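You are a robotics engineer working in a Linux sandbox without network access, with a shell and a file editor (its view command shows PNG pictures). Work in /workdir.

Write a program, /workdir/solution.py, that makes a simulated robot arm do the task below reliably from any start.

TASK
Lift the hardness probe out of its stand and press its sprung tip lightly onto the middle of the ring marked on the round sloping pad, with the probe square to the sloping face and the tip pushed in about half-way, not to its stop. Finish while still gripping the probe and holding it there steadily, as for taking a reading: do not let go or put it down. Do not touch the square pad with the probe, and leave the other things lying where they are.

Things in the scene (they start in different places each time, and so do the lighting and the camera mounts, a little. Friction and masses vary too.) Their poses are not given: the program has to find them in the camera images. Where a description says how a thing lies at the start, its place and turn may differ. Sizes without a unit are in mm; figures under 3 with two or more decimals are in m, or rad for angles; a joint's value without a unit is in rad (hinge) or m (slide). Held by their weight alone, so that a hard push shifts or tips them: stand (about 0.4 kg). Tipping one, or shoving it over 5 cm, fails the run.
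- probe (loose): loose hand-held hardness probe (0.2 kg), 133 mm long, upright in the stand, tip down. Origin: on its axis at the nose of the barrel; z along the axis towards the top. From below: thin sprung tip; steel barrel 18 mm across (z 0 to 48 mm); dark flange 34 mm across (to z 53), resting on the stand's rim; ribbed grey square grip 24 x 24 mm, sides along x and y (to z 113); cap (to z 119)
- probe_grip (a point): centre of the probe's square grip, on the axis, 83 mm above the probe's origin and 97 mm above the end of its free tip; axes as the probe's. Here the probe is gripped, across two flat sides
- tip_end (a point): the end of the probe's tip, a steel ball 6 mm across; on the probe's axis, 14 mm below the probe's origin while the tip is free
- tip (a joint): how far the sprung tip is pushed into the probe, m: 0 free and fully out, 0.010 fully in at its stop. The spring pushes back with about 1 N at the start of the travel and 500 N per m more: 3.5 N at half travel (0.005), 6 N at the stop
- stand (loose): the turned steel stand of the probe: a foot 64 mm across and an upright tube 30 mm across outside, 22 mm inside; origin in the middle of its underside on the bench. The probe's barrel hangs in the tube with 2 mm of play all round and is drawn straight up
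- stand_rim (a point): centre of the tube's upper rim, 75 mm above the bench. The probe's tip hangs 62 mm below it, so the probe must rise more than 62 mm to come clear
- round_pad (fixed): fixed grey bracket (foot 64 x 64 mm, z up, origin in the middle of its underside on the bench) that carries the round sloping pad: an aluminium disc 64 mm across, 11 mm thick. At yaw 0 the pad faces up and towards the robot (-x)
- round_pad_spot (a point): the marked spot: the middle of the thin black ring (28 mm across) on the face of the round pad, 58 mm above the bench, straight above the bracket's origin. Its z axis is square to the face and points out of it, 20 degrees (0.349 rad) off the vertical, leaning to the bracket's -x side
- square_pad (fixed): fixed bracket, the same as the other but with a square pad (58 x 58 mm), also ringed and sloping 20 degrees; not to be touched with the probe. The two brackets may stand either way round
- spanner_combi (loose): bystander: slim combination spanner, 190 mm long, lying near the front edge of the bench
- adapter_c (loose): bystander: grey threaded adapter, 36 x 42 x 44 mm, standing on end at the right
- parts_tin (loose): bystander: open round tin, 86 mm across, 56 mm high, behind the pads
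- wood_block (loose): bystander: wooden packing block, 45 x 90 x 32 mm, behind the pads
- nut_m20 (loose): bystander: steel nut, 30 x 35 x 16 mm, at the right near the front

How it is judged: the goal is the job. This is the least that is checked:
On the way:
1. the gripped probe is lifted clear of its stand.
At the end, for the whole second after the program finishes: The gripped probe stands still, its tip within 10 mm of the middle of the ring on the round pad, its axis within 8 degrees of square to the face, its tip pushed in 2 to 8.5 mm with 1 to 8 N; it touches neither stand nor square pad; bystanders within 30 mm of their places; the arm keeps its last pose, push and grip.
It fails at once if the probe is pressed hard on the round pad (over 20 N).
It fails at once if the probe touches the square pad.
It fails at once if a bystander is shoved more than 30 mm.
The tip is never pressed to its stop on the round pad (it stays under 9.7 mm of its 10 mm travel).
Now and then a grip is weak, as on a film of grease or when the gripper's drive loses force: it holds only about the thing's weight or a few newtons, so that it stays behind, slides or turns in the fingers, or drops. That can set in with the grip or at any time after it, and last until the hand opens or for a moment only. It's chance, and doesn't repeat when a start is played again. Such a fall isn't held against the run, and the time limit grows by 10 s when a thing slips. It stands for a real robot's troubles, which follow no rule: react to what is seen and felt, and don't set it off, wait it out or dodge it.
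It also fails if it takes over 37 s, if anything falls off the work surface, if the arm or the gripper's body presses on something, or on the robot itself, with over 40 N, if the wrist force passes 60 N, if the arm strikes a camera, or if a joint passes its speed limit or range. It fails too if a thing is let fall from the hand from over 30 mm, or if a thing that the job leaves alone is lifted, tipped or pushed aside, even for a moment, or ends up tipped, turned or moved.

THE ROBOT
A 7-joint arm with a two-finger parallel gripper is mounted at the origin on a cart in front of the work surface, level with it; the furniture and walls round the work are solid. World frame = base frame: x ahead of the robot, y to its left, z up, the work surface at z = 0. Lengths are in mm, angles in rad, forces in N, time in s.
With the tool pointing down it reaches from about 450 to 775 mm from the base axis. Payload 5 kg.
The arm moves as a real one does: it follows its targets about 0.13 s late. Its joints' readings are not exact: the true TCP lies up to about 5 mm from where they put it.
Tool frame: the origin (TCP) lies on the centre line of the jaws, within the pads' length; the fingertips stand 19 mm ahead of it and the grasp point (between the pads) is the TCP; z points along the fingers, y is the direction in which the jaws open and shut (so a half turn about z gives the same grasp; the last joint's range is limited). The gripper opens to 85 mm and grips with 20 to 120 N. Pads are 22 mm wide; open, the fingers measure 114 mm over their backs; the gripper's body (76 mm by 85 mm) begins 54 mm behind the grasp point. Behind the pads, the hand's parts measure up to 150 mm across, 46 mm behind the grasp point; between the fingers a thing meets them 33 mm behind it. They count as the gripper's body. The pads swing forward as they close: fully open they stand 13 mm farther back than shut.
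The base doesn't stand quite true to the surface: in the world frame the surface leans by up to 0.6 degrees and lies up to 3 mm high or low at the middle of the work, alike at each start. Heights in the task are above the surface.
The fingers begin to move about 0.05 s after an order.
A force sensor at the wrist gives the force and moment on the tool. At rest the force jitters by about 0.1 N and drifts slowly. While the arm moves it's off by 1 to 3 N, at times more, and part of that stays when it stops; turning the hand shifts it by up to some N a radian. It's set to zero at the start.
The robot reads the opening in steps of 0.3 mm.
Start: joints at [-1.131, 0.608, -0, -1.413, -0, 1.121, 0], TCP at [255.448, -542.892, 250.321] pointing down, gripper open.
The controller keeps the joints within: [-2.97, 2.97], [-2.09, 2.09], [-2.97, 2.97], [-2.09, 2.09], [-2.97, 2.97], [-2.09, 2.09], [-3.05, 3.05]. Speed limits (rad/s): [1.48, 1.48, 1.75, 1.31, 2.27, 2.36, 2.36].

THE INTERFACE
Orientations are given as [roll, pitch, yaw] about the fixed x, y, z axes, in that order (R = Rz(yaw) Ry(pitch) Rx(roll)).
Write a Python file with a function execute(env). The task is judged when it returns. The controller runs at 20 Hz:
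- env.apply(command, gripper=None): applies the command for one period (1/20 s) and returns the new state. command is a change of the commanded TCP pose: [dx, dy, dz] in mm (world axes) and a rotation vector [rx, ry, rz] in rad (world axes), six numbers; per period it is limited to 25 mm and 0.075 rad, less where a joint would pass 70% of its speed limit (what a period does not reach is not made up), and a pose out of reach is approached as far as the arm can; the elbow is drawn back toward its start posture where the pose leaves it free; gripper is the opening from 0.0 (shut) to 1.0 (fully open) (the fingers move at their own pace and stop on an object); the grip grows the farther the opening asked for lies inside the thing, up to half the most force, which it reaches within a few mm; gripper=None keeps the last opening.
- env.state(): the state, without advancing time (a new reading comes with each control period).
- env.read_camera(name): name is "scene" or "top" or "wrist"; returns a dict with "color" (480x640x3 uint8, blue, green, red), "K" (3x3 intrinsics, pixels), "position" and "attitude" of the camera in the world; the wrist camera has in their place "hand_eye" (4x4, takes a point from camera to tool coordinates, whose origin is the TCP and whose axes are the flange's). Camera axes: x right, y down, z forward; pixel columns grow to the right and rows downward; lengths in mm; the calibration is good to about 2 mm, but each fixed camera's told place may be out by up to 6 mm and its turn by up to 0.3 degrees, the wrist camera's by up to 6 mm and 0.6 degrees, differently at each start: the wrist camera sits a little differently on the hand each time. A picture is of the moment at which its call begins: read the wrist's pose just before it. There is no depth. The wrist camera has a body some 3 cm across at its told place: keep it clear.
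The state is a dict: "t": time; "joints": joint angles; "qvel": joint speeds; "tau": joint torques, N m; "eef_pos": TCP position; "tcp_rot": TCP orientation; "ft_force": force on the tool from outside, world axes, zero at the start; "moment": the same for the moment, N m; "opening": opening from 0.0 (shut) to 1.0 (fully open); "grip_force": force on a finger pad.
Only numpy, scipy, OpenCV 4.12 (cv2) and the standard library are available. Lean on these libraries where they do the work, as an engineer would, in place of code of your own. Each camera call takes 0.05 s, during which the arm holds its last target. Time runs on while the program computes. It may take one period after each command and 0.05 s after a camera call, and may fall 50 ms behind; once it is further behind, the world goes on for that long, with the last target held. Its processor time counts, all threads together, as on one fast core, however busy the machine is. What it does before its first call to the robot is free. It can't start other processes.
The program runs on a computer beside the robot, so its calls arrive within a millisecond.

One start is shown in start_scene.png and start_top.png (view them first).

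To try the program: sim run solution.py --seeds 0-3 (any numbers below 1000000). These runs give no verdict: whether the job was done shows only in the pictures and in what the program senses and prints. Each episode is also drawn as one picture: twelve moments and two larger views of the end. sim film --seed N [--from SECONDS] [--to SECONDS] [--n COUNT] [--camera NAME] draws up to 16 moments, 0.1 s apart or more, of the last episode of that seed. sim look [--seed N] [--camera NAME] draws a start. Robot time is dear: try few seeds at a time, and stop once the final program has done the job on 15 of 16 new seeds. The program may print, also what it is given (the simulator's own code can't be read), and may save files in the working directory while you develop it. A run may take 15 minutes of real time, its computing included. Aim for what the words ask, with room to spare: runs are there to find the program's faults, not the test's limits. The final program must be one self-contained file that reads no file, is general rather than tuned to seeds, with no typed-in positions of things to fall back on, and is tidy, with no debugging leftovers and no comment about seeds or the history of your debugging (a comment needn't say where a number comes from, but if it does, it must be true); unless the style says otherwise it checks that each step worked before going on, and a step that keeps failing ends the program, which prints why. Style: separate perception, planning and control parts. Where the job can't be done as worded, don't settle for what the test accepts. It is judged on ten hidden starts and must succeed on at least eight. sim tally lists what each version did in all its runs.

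View /workdir/start_scene.png

View /workdir/start_top.png

```bash
cd /workdir; ls -la; sim --help; sim run --help; sim look --help; sim film --help; nproc; python3 -V
```

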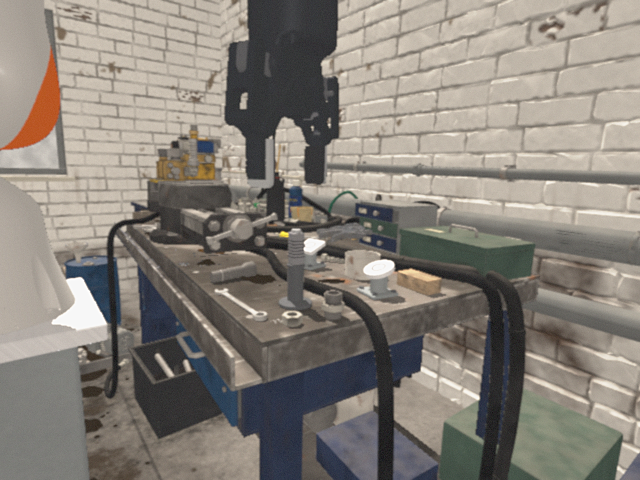

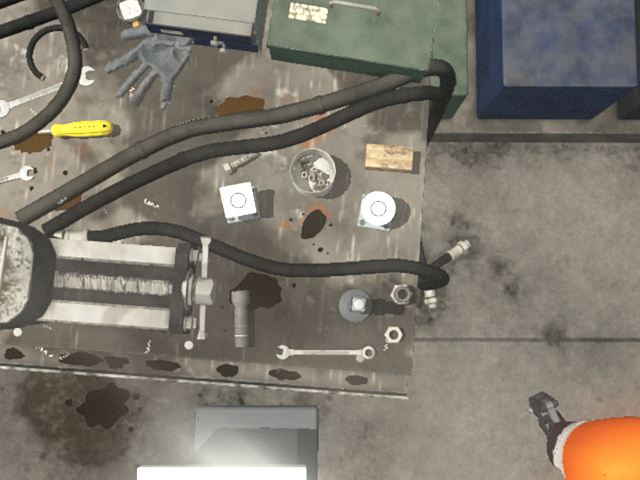

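```text
total 1028
drwxr-xr-x  3 agent agent   4096 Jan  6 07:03 .
drwxr-xr-x 23 root  root    4096 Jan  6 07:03 ..
drwxr-xr-x  2 agent agent   4096 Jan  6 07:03 pics
-rw-r--r--  1 agent agent 520058 Jan  1  1970 start_scene.png
-rw-r--r--  1 agent agent 519687 Jan  1  1970 start_top.png
usage: sim [-h] {run,look,film,tally} ...

positional arguments:
  {run,look,film,tally}

options:
  -h, --help            show this help message and exit
usage: sim run [-h] [--seeds SEEDS] [--film] program

positional arguments:
  program

options:
  -h, --help     show this help message and exit
  --seeds SEEDS
  --film
usage: sim look [-h] [--seed SEED] [--camera CAMERA]

options:
  -h, --help       show this help message and exit
  --seed SEED
  --camera CAMERA
usage: sim film [-h] [--seed SEED] [--from START] [--to STOP] [--n N]
                [--camera CAMERA]

options:
  -h, --help       show this help message and exit
  --seed SEED
  --from START
  --to STOP
  --n N
  --camera CAMERA
4
Python 3.13.15
```

```bash
cd /workdir; for s in 0 1 2 3 4 5; do sim look --seed $s --camera top; done; sim look --seed 0 --camera wrist; sim look --seed 0; ls pics; sim tally
```

```text
picture: /workdir/pics/look_1.png
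picture: /workdir/pics/look_2.png
picture: /workdir/pics/look_3.png
picture: /workdir/pics/look_4.png
picture: /workdir/pics/look_5.png
picture: /workdir/pics/look_6.png
picture: /workdir/pics/look_7.png
picture: /workdir/pics/look_8.png
look_1.png
look_2.png
look_3.png
look_4.png
look_5.png
look_6.png
look_7.png
look_8.png
no runs yet
```

```bash
cd /workdir; python3 -c "
import cv2,numpy as np
I=[cv2.imread(f'pics/look_{i}.png') for i in range(1,9)]
print([i.shape for i in I])
I=[cv2.resize(i,(640,480)) for i in I]
cv2.imwrite('m.png',np.vstack([np.hstack(I[0:3]),np.hstack(I[3:6]),np.hstack(I[6:8]+[I[7]*0])]))"
```

View /workdir/m.png

```text
[(480, 640, 3), (480, 640, 3), (480, 640, 3), (480, 640, 3), (480, 640, 3), (480, 640, 3), (480, 640, 3), (480, 640, 3)]
```

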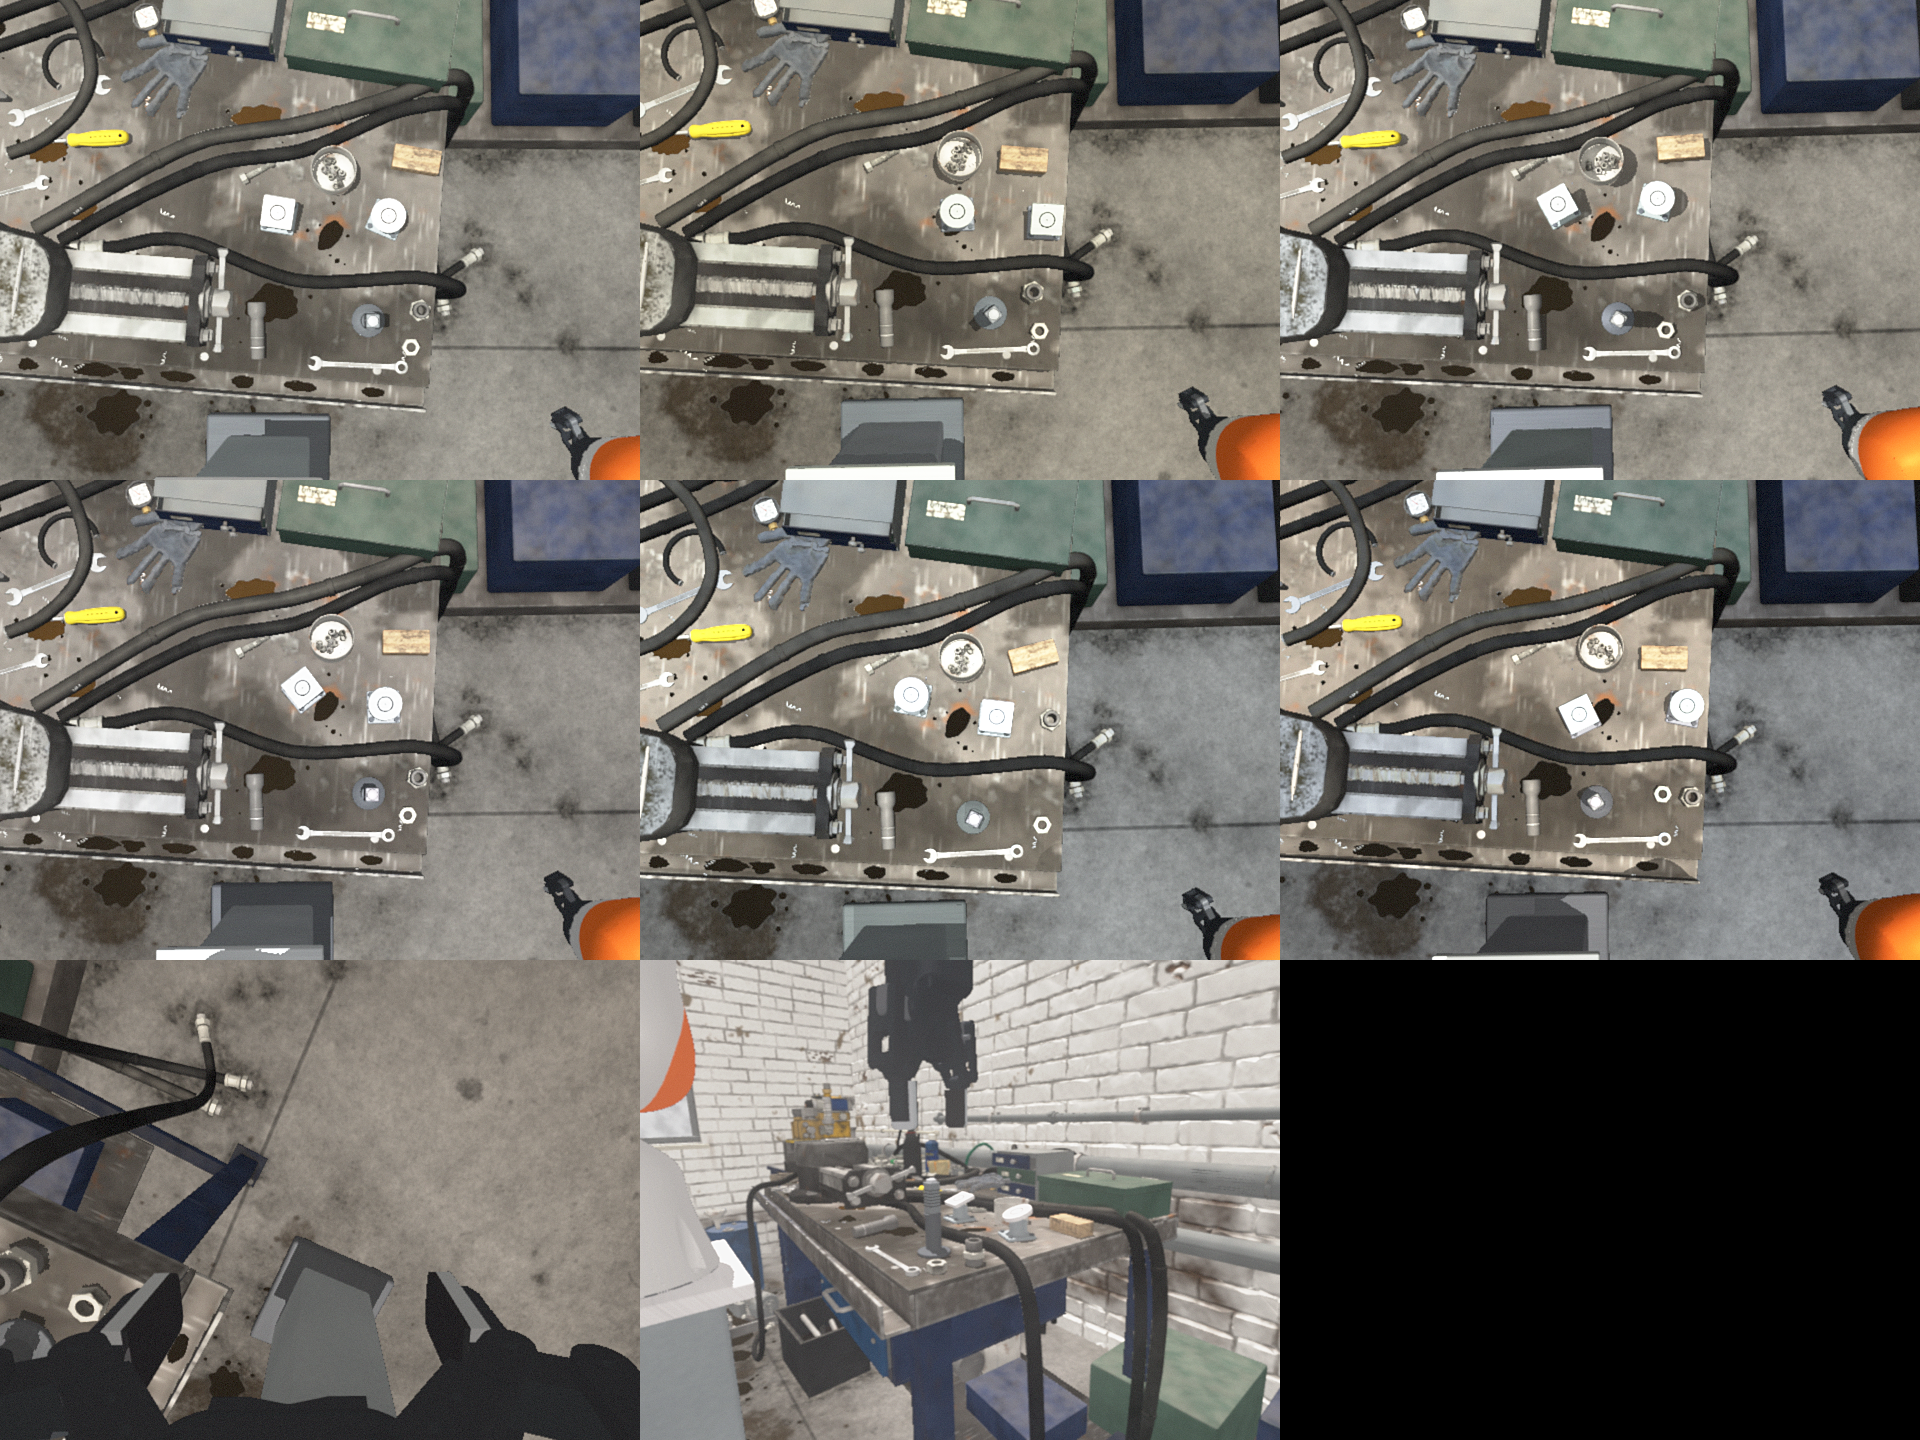

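```bash
cd /workdir; mkdir -p d; cat > t0.py <<'E'
import numpy as np, pickle, time
def execute(env):
    np.set_printoptions(precision=3,suppress=True)
    print(env.state())
    D={}
    for n in ['top','scene','wrist']:
        c=env.read_camera(n); D[n]=c
        print(n,{k:v for k,v in c.items() if k!='color'})
    pickle.dump(D,open('d/t0.pkl','wb'))
E
sim run t0.py --seeds 0
```

```text
seed 0: ran (1.45 s)
  peaks (forces smoothed over 0.04 s; joint_speed as a share of its limit): {'wrist_N': 0.03, 'joint_speed': 0.0}
  printed:
    {'t': 0.0, 'joints': array([-1.131,  0.608,  0.   , -1.413,  0.   ,  1.121,  0.   ]), 'qvel': array([-0.004, -0.002, -0.003, -0.   ,  0.002,  0.005,  0.   ]), 'tau': array([ -0.142, -58.37 ,  -0.608,  23.786,  -0.648,   0.021,   0.006]), 'eef_pos': array([ 255.452, -542.895,  250.324]), 'tcp_rot': array([-3.142, -0.   , -1.131]), 'ft_force': array([0., 0., 0.]), 'moment': array([-0.003, -0.002, -0.004]), 'grip_force': 0.0, 'opening': 1.001592505854801}
    top {'K': array([[730.097,   0.   , 326.175],
           [  0.   , 730.097, 251.813],
           [  0.   ,   0.   ,   1.   ]]), 'position': array([ 459.704, -160.412, 1401.937]), 'attitude': array([-3.053, -0.003, -1.568])}
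    scene {'K': array([[387.938,   0.   , 316.797],
           [  0.   , 387.938, 237.389],
           [  0.   ,   0.   ,   1.   ]]), 'position': array([  45.437, -844.171,  249.179]), 'attitude': array([-1.759,  0.028, -0.668])}
    wrist {'K': array([[404.125,   0.   , 326.724],
           [  0.   , 404.125, 239.233],
           [  0.   ,   0.   ,   1.   ]]), 'hand_eye': array([[  -0.001,   -0.965,   -0.262,   66.224],
           [   1.   ,   -0.001,   -0.   ,   11.406],
           [  -0.   ,   -0.262,    0.965, -123.973],
           [   0.   ,    0.   ,    0.   ,    1.   ]])}
1 run
```

```bash
cd /workdir; cat > a.py <<'E'
import cv2,numpy as np,pickle
from scipy.spatial.transform import Rotation as Ro
D=pickle.load(open('d/t0.pkl','rb'));c=D['top']
R=Ro.from_euler('xyz',c['attitude']).as_matrix()
def bp(u,v,z):
    d=R@np.linalg.solve(c['K'],[u,v,1]);return c['position']+d*(z-c['position'][2])/d[2]
print(bp(278,212,58),bp(388,215,58),bp(373,321,146),bp(369,320,5))
I=[cv2.imread(f'pics/look_{i}.png')[130:380,210:450] for i in range(1,7)]
I=[cv2.resize(i,None,fx=2.6,fy=2.6,interpolation=cv2.INTER_CUBIC) for i in I]
cv2.imwrite('m.png',np.vstack([np.hstack(I[0:3]),np.hstack(I[3:6])]))
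E
python3 a.py
```

View /workdir/m.png

```text
[652.41989676 -74.62661272  58.        ] [ 647.43682752 -278.87020945   58.        ] [ 451.9656207  -244.53596392  146.        ] [ 452.97367958 -246.36268331    5.        ]
```

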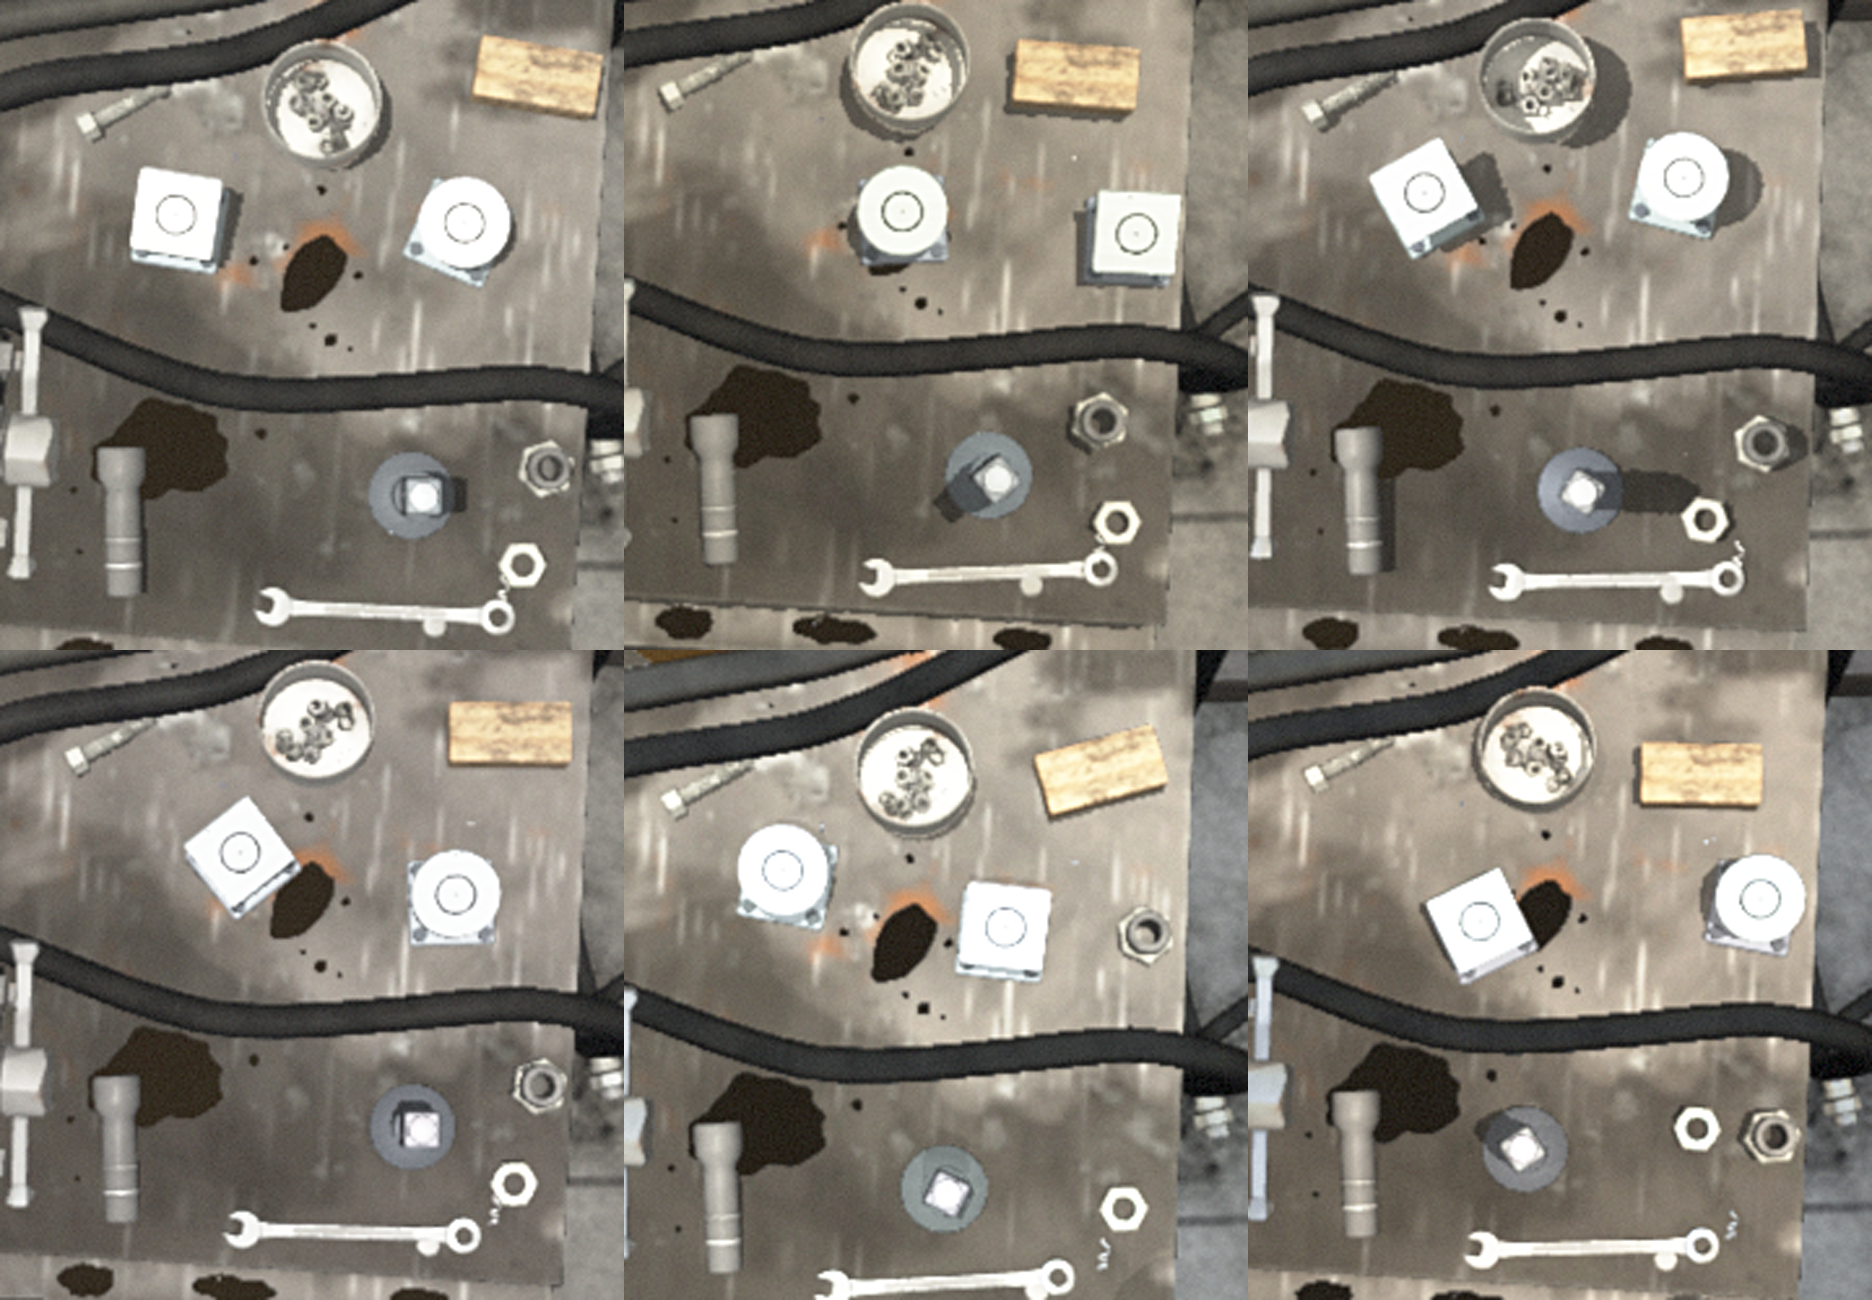

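```bash
cd /workdir; cat > base.py <<'E'
import cv2
import numpy as np
from scipy.spatial.transform import Rotation
cv2.setNumThreads(1)

class View:
    def __init__(self, image, K, R, p):
        self.image, self.K, self.R, self.p = image, K, R, p
        self.grey = cv2.cvtColor(image, cv2.COLOR_BGR2GRAY).astype(np.float32)
    def project(self, pts):
        q = (np.asarray(pts, float) - self.p) @ self.R @ self.K.T
        return q[..., :2] / q[..., 2:]
    def plan(self, image, z, corner, size, step):
        A = np.array([[step, 0, corner[0]], [0, step, corner[1]], [0, 0, z]], float)
        A[:, 2] -= self.p
        return cv2.warpPerspective(image, self.K @ self.R.T @ A, size, flags=cv2.INTER_LINEAR | cv2.WARP_INVERSE_MAP, borderMode=cv2.BORDER_REPLICATE)

CORNER=np.array([330.,-480.]); SIZE=(340,480); STEP=1.5
def radii(r):
    n=int(r/STEP); a=np.arange(-n,n+1)*STEP
    return np.hypot(*np.meshgrid(a,a))
def match(img,t):
    n=t.shape[0]//2
    return cv2.matchTemplate(cv2.copyMakeBorder(img,n,n,n,n,cv2.BORDER_REPLICATE),t.astype(np.float32),cv2.TM_CCOEFF_NORMED)
def peaks(s,n):
    s=s.copy();out=[]
    for _ in range(n):
        _,v,_,l=cv2.minMaxLoc(s);out.append((CORNER+STEP*np.array(l),v));cv2.circle(s,l,int(35/STEP),-1,-1)
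    return out
def find_pads(v):
    g=v.plan(v.grey,58,CORNER,SIZE,STEP)
    r=radii(19)
    s=match(g,-np.exp(-((r-13.6)/1.6)**2))
    out=[]
    for xy,sc in peaks(s,4):
        a=np.linspace(0,2*np.pi,72,endpoint=False)
        def ring(r):
            uv=v.project(np.c_[xy[0]+r*np.cos(a),xy[1]+r*np.sin(a),58+0*a]).astype(np.float32)
            return cv2.remap(v.grey,uv[None],None,cv2.INTER_LINEAR)[0]
        face=np.median(ring(21))
        rs=np.arange(20,46,1.)
        P=np.array([ring(r) for r in rs])
        ext=20+np.cumprod(np.abs(P-face)<0.07*face,0).sum(0)
        out.append((xy,sc,face,abs(np.mean(ext*np.exp(4j*a)))*2,ext.mean()))
    return out
def find_probe(v):
    g=v.plan(v.grey,146,CORNER,SIZE,STEP)
    cap=match(g,np.clip((13-radii(22))/4,0,1))
    f=v.image.astype(np.float32)
    blue=(f[...,0]-f[...,2])/(f[...,0]+f[...,2]+20)
    b=v.plan(blue,5,CORNER,SIZE,STEP)
    foot=match(b,np.clip((33-radii(40))/2,0,1))
    return [(xy,sc,cap[tuple(((xy-CORNER)/STEP).round().astype(int)[::-1])]) for xy,sc in peaks(cap+cv2.dilate(foot,np.ones((3,3))),3)]
E
cat > a.py <<'E'
from base import *
import pickle
np.set_printoptions(precision=2,suppress=True)
D=pickle.load(open('d/t0.pkl','rb'));c=D['top']
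for f in [f'pics/look_{i}.png' for i in range(1,7)]+['start_top.png']:
    v=View(cv2.imread(f),c['K'],Rotation.from_euler('xyz',c['attitude']).as_matrix(),c['position'])
    print(f)
    for o in find_pads(v):print('  pad',np.hstack(o))
    for o in find_probe(v):print('  pr',np.hstack(o))
E
python3 a.py
```

```text
pics/look_1.png
  pad [ 646.5  -279.      0.89  255.      0.79   32.88]
  pad [652.5  -73.5    0.89 255.     4.41  32.6 ]
  pad [706.5  -33.     0.34 143.6    2.44  28.29]
  pad [ 619.5  -177.      0.32  134.44    1.18   26.72]
  pr [ 453.   -243.      1.84    0.86]
  pr [400.5  -45.     1.07   0.69]
  pr [430.5   88.5    1.01   0.48]
pics/look_2.png
  pad [ 639.   -313.5     0.92  249.43    4.34   32.06]
  pad [ 654.   -147.      0.85  249.81    0.21   31.58]
  pad [ 543.   -382.5     0.32   97.32    0.55   20.62]
  pad [753.   105.     0.31  87.68   0.05  20.03]
  pr [ 465.   -211.5     1.8     0.84]
  pr [421.5  -27.     1.03   0.7 ]
  pr [450.   109.5    1.01   0.47]
pics/look_3.png
  pad [667.5  -73.5    0.92 253.62   4.33  32.42]
  pad [ 679.5  -259.5     0.9   254.78    0.34   32.24]
  pad [ 634.5  -162.      0.31  135.64    0.85   24.19]
  pad [ 535.5  -391.5     0.31   96.69    0.94   20.6 ]
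  pr [ 454.5  -184.5     1.77    0.82]
  pr [415.5  -39.     1.08   0.67]
  pr [442.5   93.     0.94   0.48]
pics/look_4.png
  pad [ 631.5  -273.      0.94  253.      0.21   31.22]
  pad [ 661.5  -118.5     0.91  252.08    4.21   32.12]
  pad [ 486.   -160.5     0.33  100.77    1.94   28.83]
  pad [729.   208.5    0.33  97.16   1.97  21.24]
  pr [ 463.5  -243.      1.81    0.86]
  pr [415.5  -43.5    1.07   0.71]
  pr [444.    90.     0.97   0.49]
pics/look_5.png
  pad [ 607.5  -220.5     0.87  255.      4.23   33.03]
  pad [648.   -61.5    0.87 255.     0.37  32.33]
  pad [ 454.5  -145.5     0.37  117.81    2.52   28.  ]
  pad [835.5  144.     0.35 125.64   2.3   31.49]
  pr [ 421.5  -177.      1.88    0.9 ]
  pr [384.   -30.     1.05   0.7 ]
  pr [ 363.   -237.      1.01    0.63]
pics/look_6.png
  pad [ 628.5  -313.5     0.92  255.      0.07   31.39]
  pad [ 612.   -112.5     0.82  255.      4.25   32.01]
  pad [ 622.5  -160.5     0.35  155.52    4.95   27.08]
  pad [735.   180.     0.31  87.62   1.59  21.11]
  pr [ 450.   -145.5     1.85    0.88]
  pr [406.5  -37.5    1.04   0.71]
  pr [ 631.5  -318.      1.02    0.35]
start_top.png
  pad [675.     0.     0.9  254.37   4.33  32.79]
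  pad [ 660.   -261.      0.87  255.      0.31   32.17]
  pad [ 478.5  -262.5     0.33   94.55    2.59   23.93]
  pad [ 489.   -135.      0.31   96.57    2.95   31.96]
  pr [ 481.5  -217.5     1.83    0.86]
  pr [421.5  -15.     1.1    0.68]
  pr [ 666.   -262.5     1.06    0.36]
```

```bash
cd /workdir; cat base.py > t1.py; cat >> t1.py <<'E'
import pickle,time
def down(yaw): return Rotation.from_euler('xyz',[np.pi,0,yaw])
class Arm:
    def __init__(s,env):
        s.env=env; s.s=env.state(); s.p=s.s['eef_pos'].copy(); s.R=Rotation.from_euler('xyz',s.s['tcp_rot'])
    def step(s,p,R,g=None):
        s.s=s.env.apply(np.r_[p-s.p,(R*s.R.inv()).as_rotvec()],g); s.p=np.array(p);s.R=R
    def move(s,p,R,v=200,w=0.8):
        p0,R0=s.p,s.R; rv=(R*R0.inv()).as_rotvec()
        n=int(20*max(np.linalg.norm(p-p0)/v,np.linalg.norm(rv)/w,0.3)*1.57)+1
        for i in range(1,n+1):
            u=.5-.5*np.cos(np.pi*i/n); s.step(p0+u*(p-p0),Rotation.from_rotvec(u*rv)*R0)
        for i in range(8): s.step(s.p,s.R)
        print(round(s.s['t'],2),s.p,s.s['eef_pos']-s.p,(Rotation.from_euler('xyz',s.s['tcp_rot'])*s.R.inv()).as_rotvec(),s.s['ft_force'],s.s['joints'])
def execute(env):
    np.set_printoptions(precision=3,suppress=True,linewidth=200)
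    D={'w':[]}
    c=D['top']=env.read_camera('top'); D['scene']=env.read_camera('scene')
    v=View(c['color'],c['K'],Rotation.from_euler('xyz',c['attitude']).as_matrix(),c['position'])
    pad=min(find_pads(v)[:2],key=lambda o:o[3])[0]; pr=find_probe(v)[0][0]
    D['pad'],D['pr']=pad,pr
    a=Arm(env)
    def snap(): s=env.state(); D['w'].append((s,env.read_camera('wrist')))
    snap()
    a.move(np.r_[pad+[0,-20],190],down(-np.pi/2));snap()
    a.move(np.r_[pad+[-30,0],170],down(0));snap()
    a.move(np.r_[pr+[0,20],220],down(-np.pi/2));snap()
    a.move(np.r_[pr,175],down(-np.pi/2));snap()
    a.move(np.r_[pr,175],down(0));snap()
    pickle.dump(D,open('d/t1_%d_%d.pkl'%tuple(abs(pr)),'wb'))
E
sim run t1.py --seeds 0-2; ls d; cat > a.py <<'E'
import glob,pickle,cv2,numpy as np
F=sorted(glob.glob('d/t1_*'))
I=[w[1]['color'] for w in pickle.load(open(F[0],'rb'))['w']]
cv2.imwrite('m.png',np.vstack([np.hstack(I[0:3]),np.hstack(I[3:6])]))
for f in F: print(pickle.load(open(f,'rb'))['w'][0][1]['hand_eye'],pickle.load(open(f,'rb'))['w'][0][1]['K'])
E
python3 a.py
```

View /workdir/m.png

```text
seed 0: ran (17.15 s)
  peaks (forces smoothed over 0.04 s; joint_speed as a share of its limit): {'wrist_N': 1.35, 'joint_speed': 0.31}
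  printed:
    4.2 [ 646.5 -299.   190. ] [-0.006 -0.001  0.001] [ 0.  0. -0.] [0.014 0.103 0.015] [-0.423  0.933 -0.022 -0.994  0.018  1.214  1.128]
    7.75 [ 616.5 -279.   170. ] [-0.003  0.001 -0.011] [ 0.  0. -0.] [-0.987 -0.451 -0.442] [-0.511  0.872  0.159 -1.175 -0.136  1.105 -0.347]
    11.3 [ 453. -223.  220.] [-0.002 -0.004 -0.002] [-0.  0.  0.] [ 0.32  -0.192 -0.574] [-0.336  0.455 -0.156 -1.756  0.085  0.937  1.044]
    12.25 [ 453. -243.  175.] [-0.014  0.006  0.012] [ 0.  0. -0.] [ 0.426 -0.015 -0.201] [-0.408  0.539 -0.111 -1.76   0.076  0.847  1.018]
    15.8 [ 453. -243.  175.] [-0.004  0.004  0.   ] [ 0.  0. -0.] [-1.429 -0.465 -0.329] [-0.621  0.543  0.169 -1.76  -0.116  0.849 -0.399]
seed 1: ran (17.55 s)
  peaks (forces smoothed over 0.04 s; joint_speed as a share of its limit): {'wrist_N': 1.34, 'joint_speed': 0.3}
  printed:
    4.6 [ 621. -185.  190.] [-0.    -0.002 -0.01 ] [ 0. -0.  0.] [-0.449  0.126 -0.366] [-0.284  0.779 -0.01  -1.282  0.008  1.08   1.276]
    8.15 [ 591. -165.  170.] [-0.003  0.    -0.009] [ 0.  0. -0.] [0.772 0.884 0.437] [-0.39   0.74   0.183 -1.427 -0.147  0.989 -0.173]
    11.7 [ 432.  -206.5  220. ] [ 0.012  0.008 -0.006] [ 0. -0.  0.] [ 0.15  -0.2    0.028] [-0.315  0.405 -0.163 -1.834  0.081  0.909  1.056]
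    12.65 [ 432.  -226.5  175. ] [0.001 0.02  0.01 ] [ 0.  0. -0.] [-0.337  0.405  0.714] [-0.386  0.492 -0.123 -1.84   0.08   0.814  1.022]
    16.2 [ 432.  -226.5  175. ] [ 0.008 -0.003 -0.001] [-0. -0. -0.] [-0.282  1.06  -0.1  ] [-0.617  0.495  0.17  -1.84  -0.111  0.816 -0.391]
seed 2: ran (17.3 s)
  peaks (forces smoothed over 0.04 s; joint_speed as a share of its limit): {'wrist_N': 1.32, 'joint_speed': 0.31}
  printed:
    4.35 [ 661.5 -296.   190. ] [-0.006 -0.01  -0.007] [-0.  0.  0.] [ 0.145 -0.468  0.301] [-0.411  0.967 -0.021 -0.93   0.018  1.245  1.142]
    7.9 [ 631.5 -276.   170. ] [ 0.001 -0.006 -0.003] [-0.  0. -0.] [-0.361  0.037 -0.317] [-0.492  0.901  0.153 -1.119 -0.133  1.131 -0.339]
    11.45 [ 436.5 -173.5  220. ] [ 0.012 -0.003 -0.006] [-0. -0.  0.] [-0.028 -0.447  0.1  ] [-0.247  0.387 -0.161 -1.861  0.077  0.9    1.126]
    12.4 [ 436.5 -193.5  175. ] [-0.01   0.005  0.007] [-0.  0.  0.] [ 0.141 -0.314  0.028] [-0.319  0.474 -0.123 -1.871  0.078  0.801  1.088]
    15.95 [ 436.5 -193.5  175. ] [ 0.005 -0.    -0.004] [-0. -0. -0.] [-0.252  0.302  0.14 ] [-0.556  0.477  0.174 -1.871 -0.111  0.803 -0.324]
seed 0 drawn, picture: /workdir/pics/film_4_0.png
seed 1 drawn, picture: /workdir/pics/film_4_1.png
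seed 2 drawn, picture: /workdir/pics/film_4_2.png
3 run
t0.pkl
t1_432_226.pkl
t1_436_193.pkl
t1_453_243.pkl
[[-1.13847754e-03 -9.65047032e-01 -2.62074282e-01  6.62235939e+01]
 [ 9.99999340e-01 -1.13833001e-03 -1.52379637e-04  1.14086321e+01]
 [-1.51273505e-04 -2.62074283e-01  9.65047692e-01 -1.23965973e+02]
 [ 0.00000000e+00  0.00000000e+00  0.00000000e+00  1.00000000e+00]] [[404.12492021   0.         326.7235303 ]
 [  0.         404.12492021 239.23324697]
 [  0.           0.           1.        ]]
[[-1.13847754e-03 -9.65047032e-01 -2.62074282e-01  6.62329271e+01]
 [ 9.99999340e-01 -1.13833001e-03 -1.52379637e-04  1.14116904e+01]
 [-1.51273505e-04 -2.62074283e-01  9.65047692e-01 -1.23958083e+02]
 [ 0.00000000e+00  0.00000000e+00  0.00000000e+00  1.00000000e+00]] [[404.12492021   0.         326.7235303 ]
 [  0.         404.12492021 239.23324697]
 [  0.           0.           1.        ]]
[[-1.13847754e-03 -9.65047032e-01 -2.62074282e-01  6.62239224e+01]
 [ 9.99999340e-01 -1.13833001e-03 -1.52379637e-04  1.14064147e+01]
 [-1.51273505e-04 -2.62074283e-01  9.65047692e-01 -1.23972939e+02]
 [ 0.00000000e+00  0.00000000e+00  0.00000000e+00  1.00000000e+00]] [[404.12492021   0.         326.7235303 ]
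 [  0.         404.12492021 239.23324697]
 [  0.           0.           1.        ]]
```

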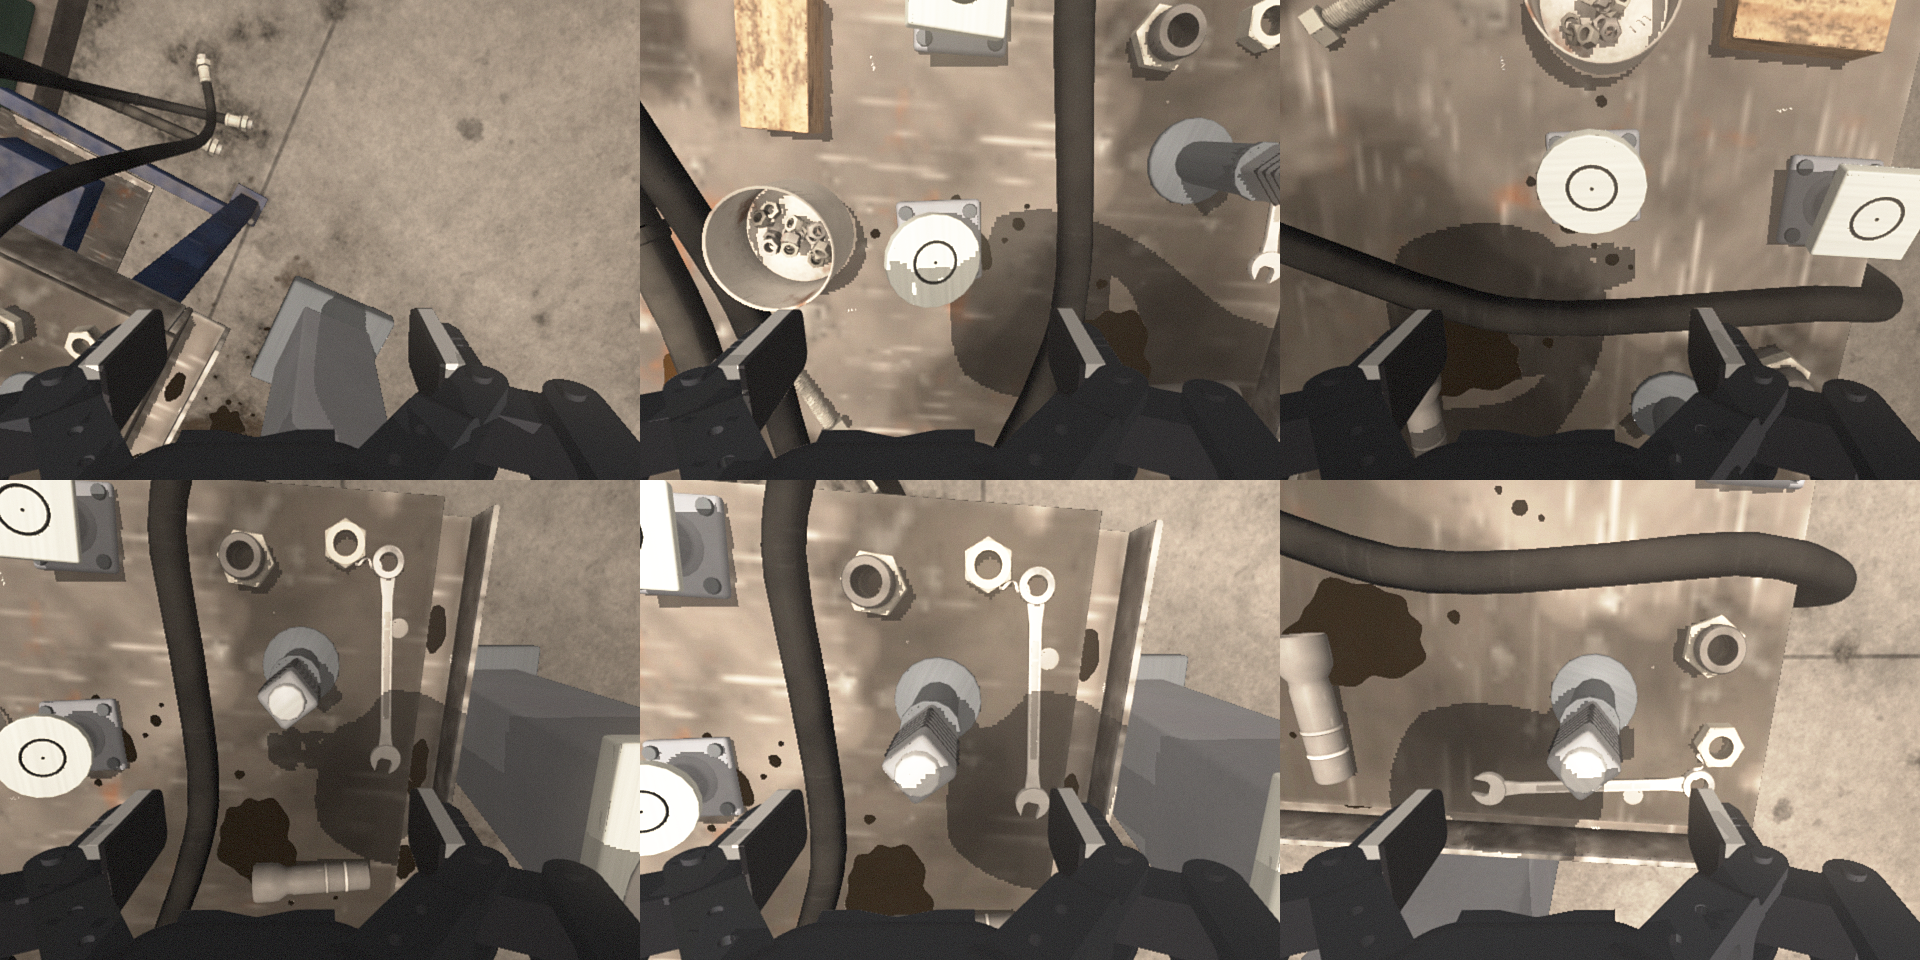

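```bash
cd /workdir; cat > a.py <<'E'
import glob,pickle,cv2,numpy as np
F=sorted(glob.glob('d/t1_*'))
rows=[]
for f in F:
    I=[w[1]['color'] for w in pickle.load(open(f,'rb'))['w']]
    z=lambda i,y,x,s=160:cv2.resize(i[y:y+s,x:x+s],(400,400),interpolation=cv2.INTER_CUBIC)
    rows.append(np.hstack([z(I[3],130,220),z(I[4],180,210),z(I[5],180,220),z(I[0],280,50),z(I[0],280,390)]))
cv2.imwrite('m.png',np.vstack(rows))
E
python3 a.py
```

View /workdir/m.png

View /workdir/pics/film_4_0.png

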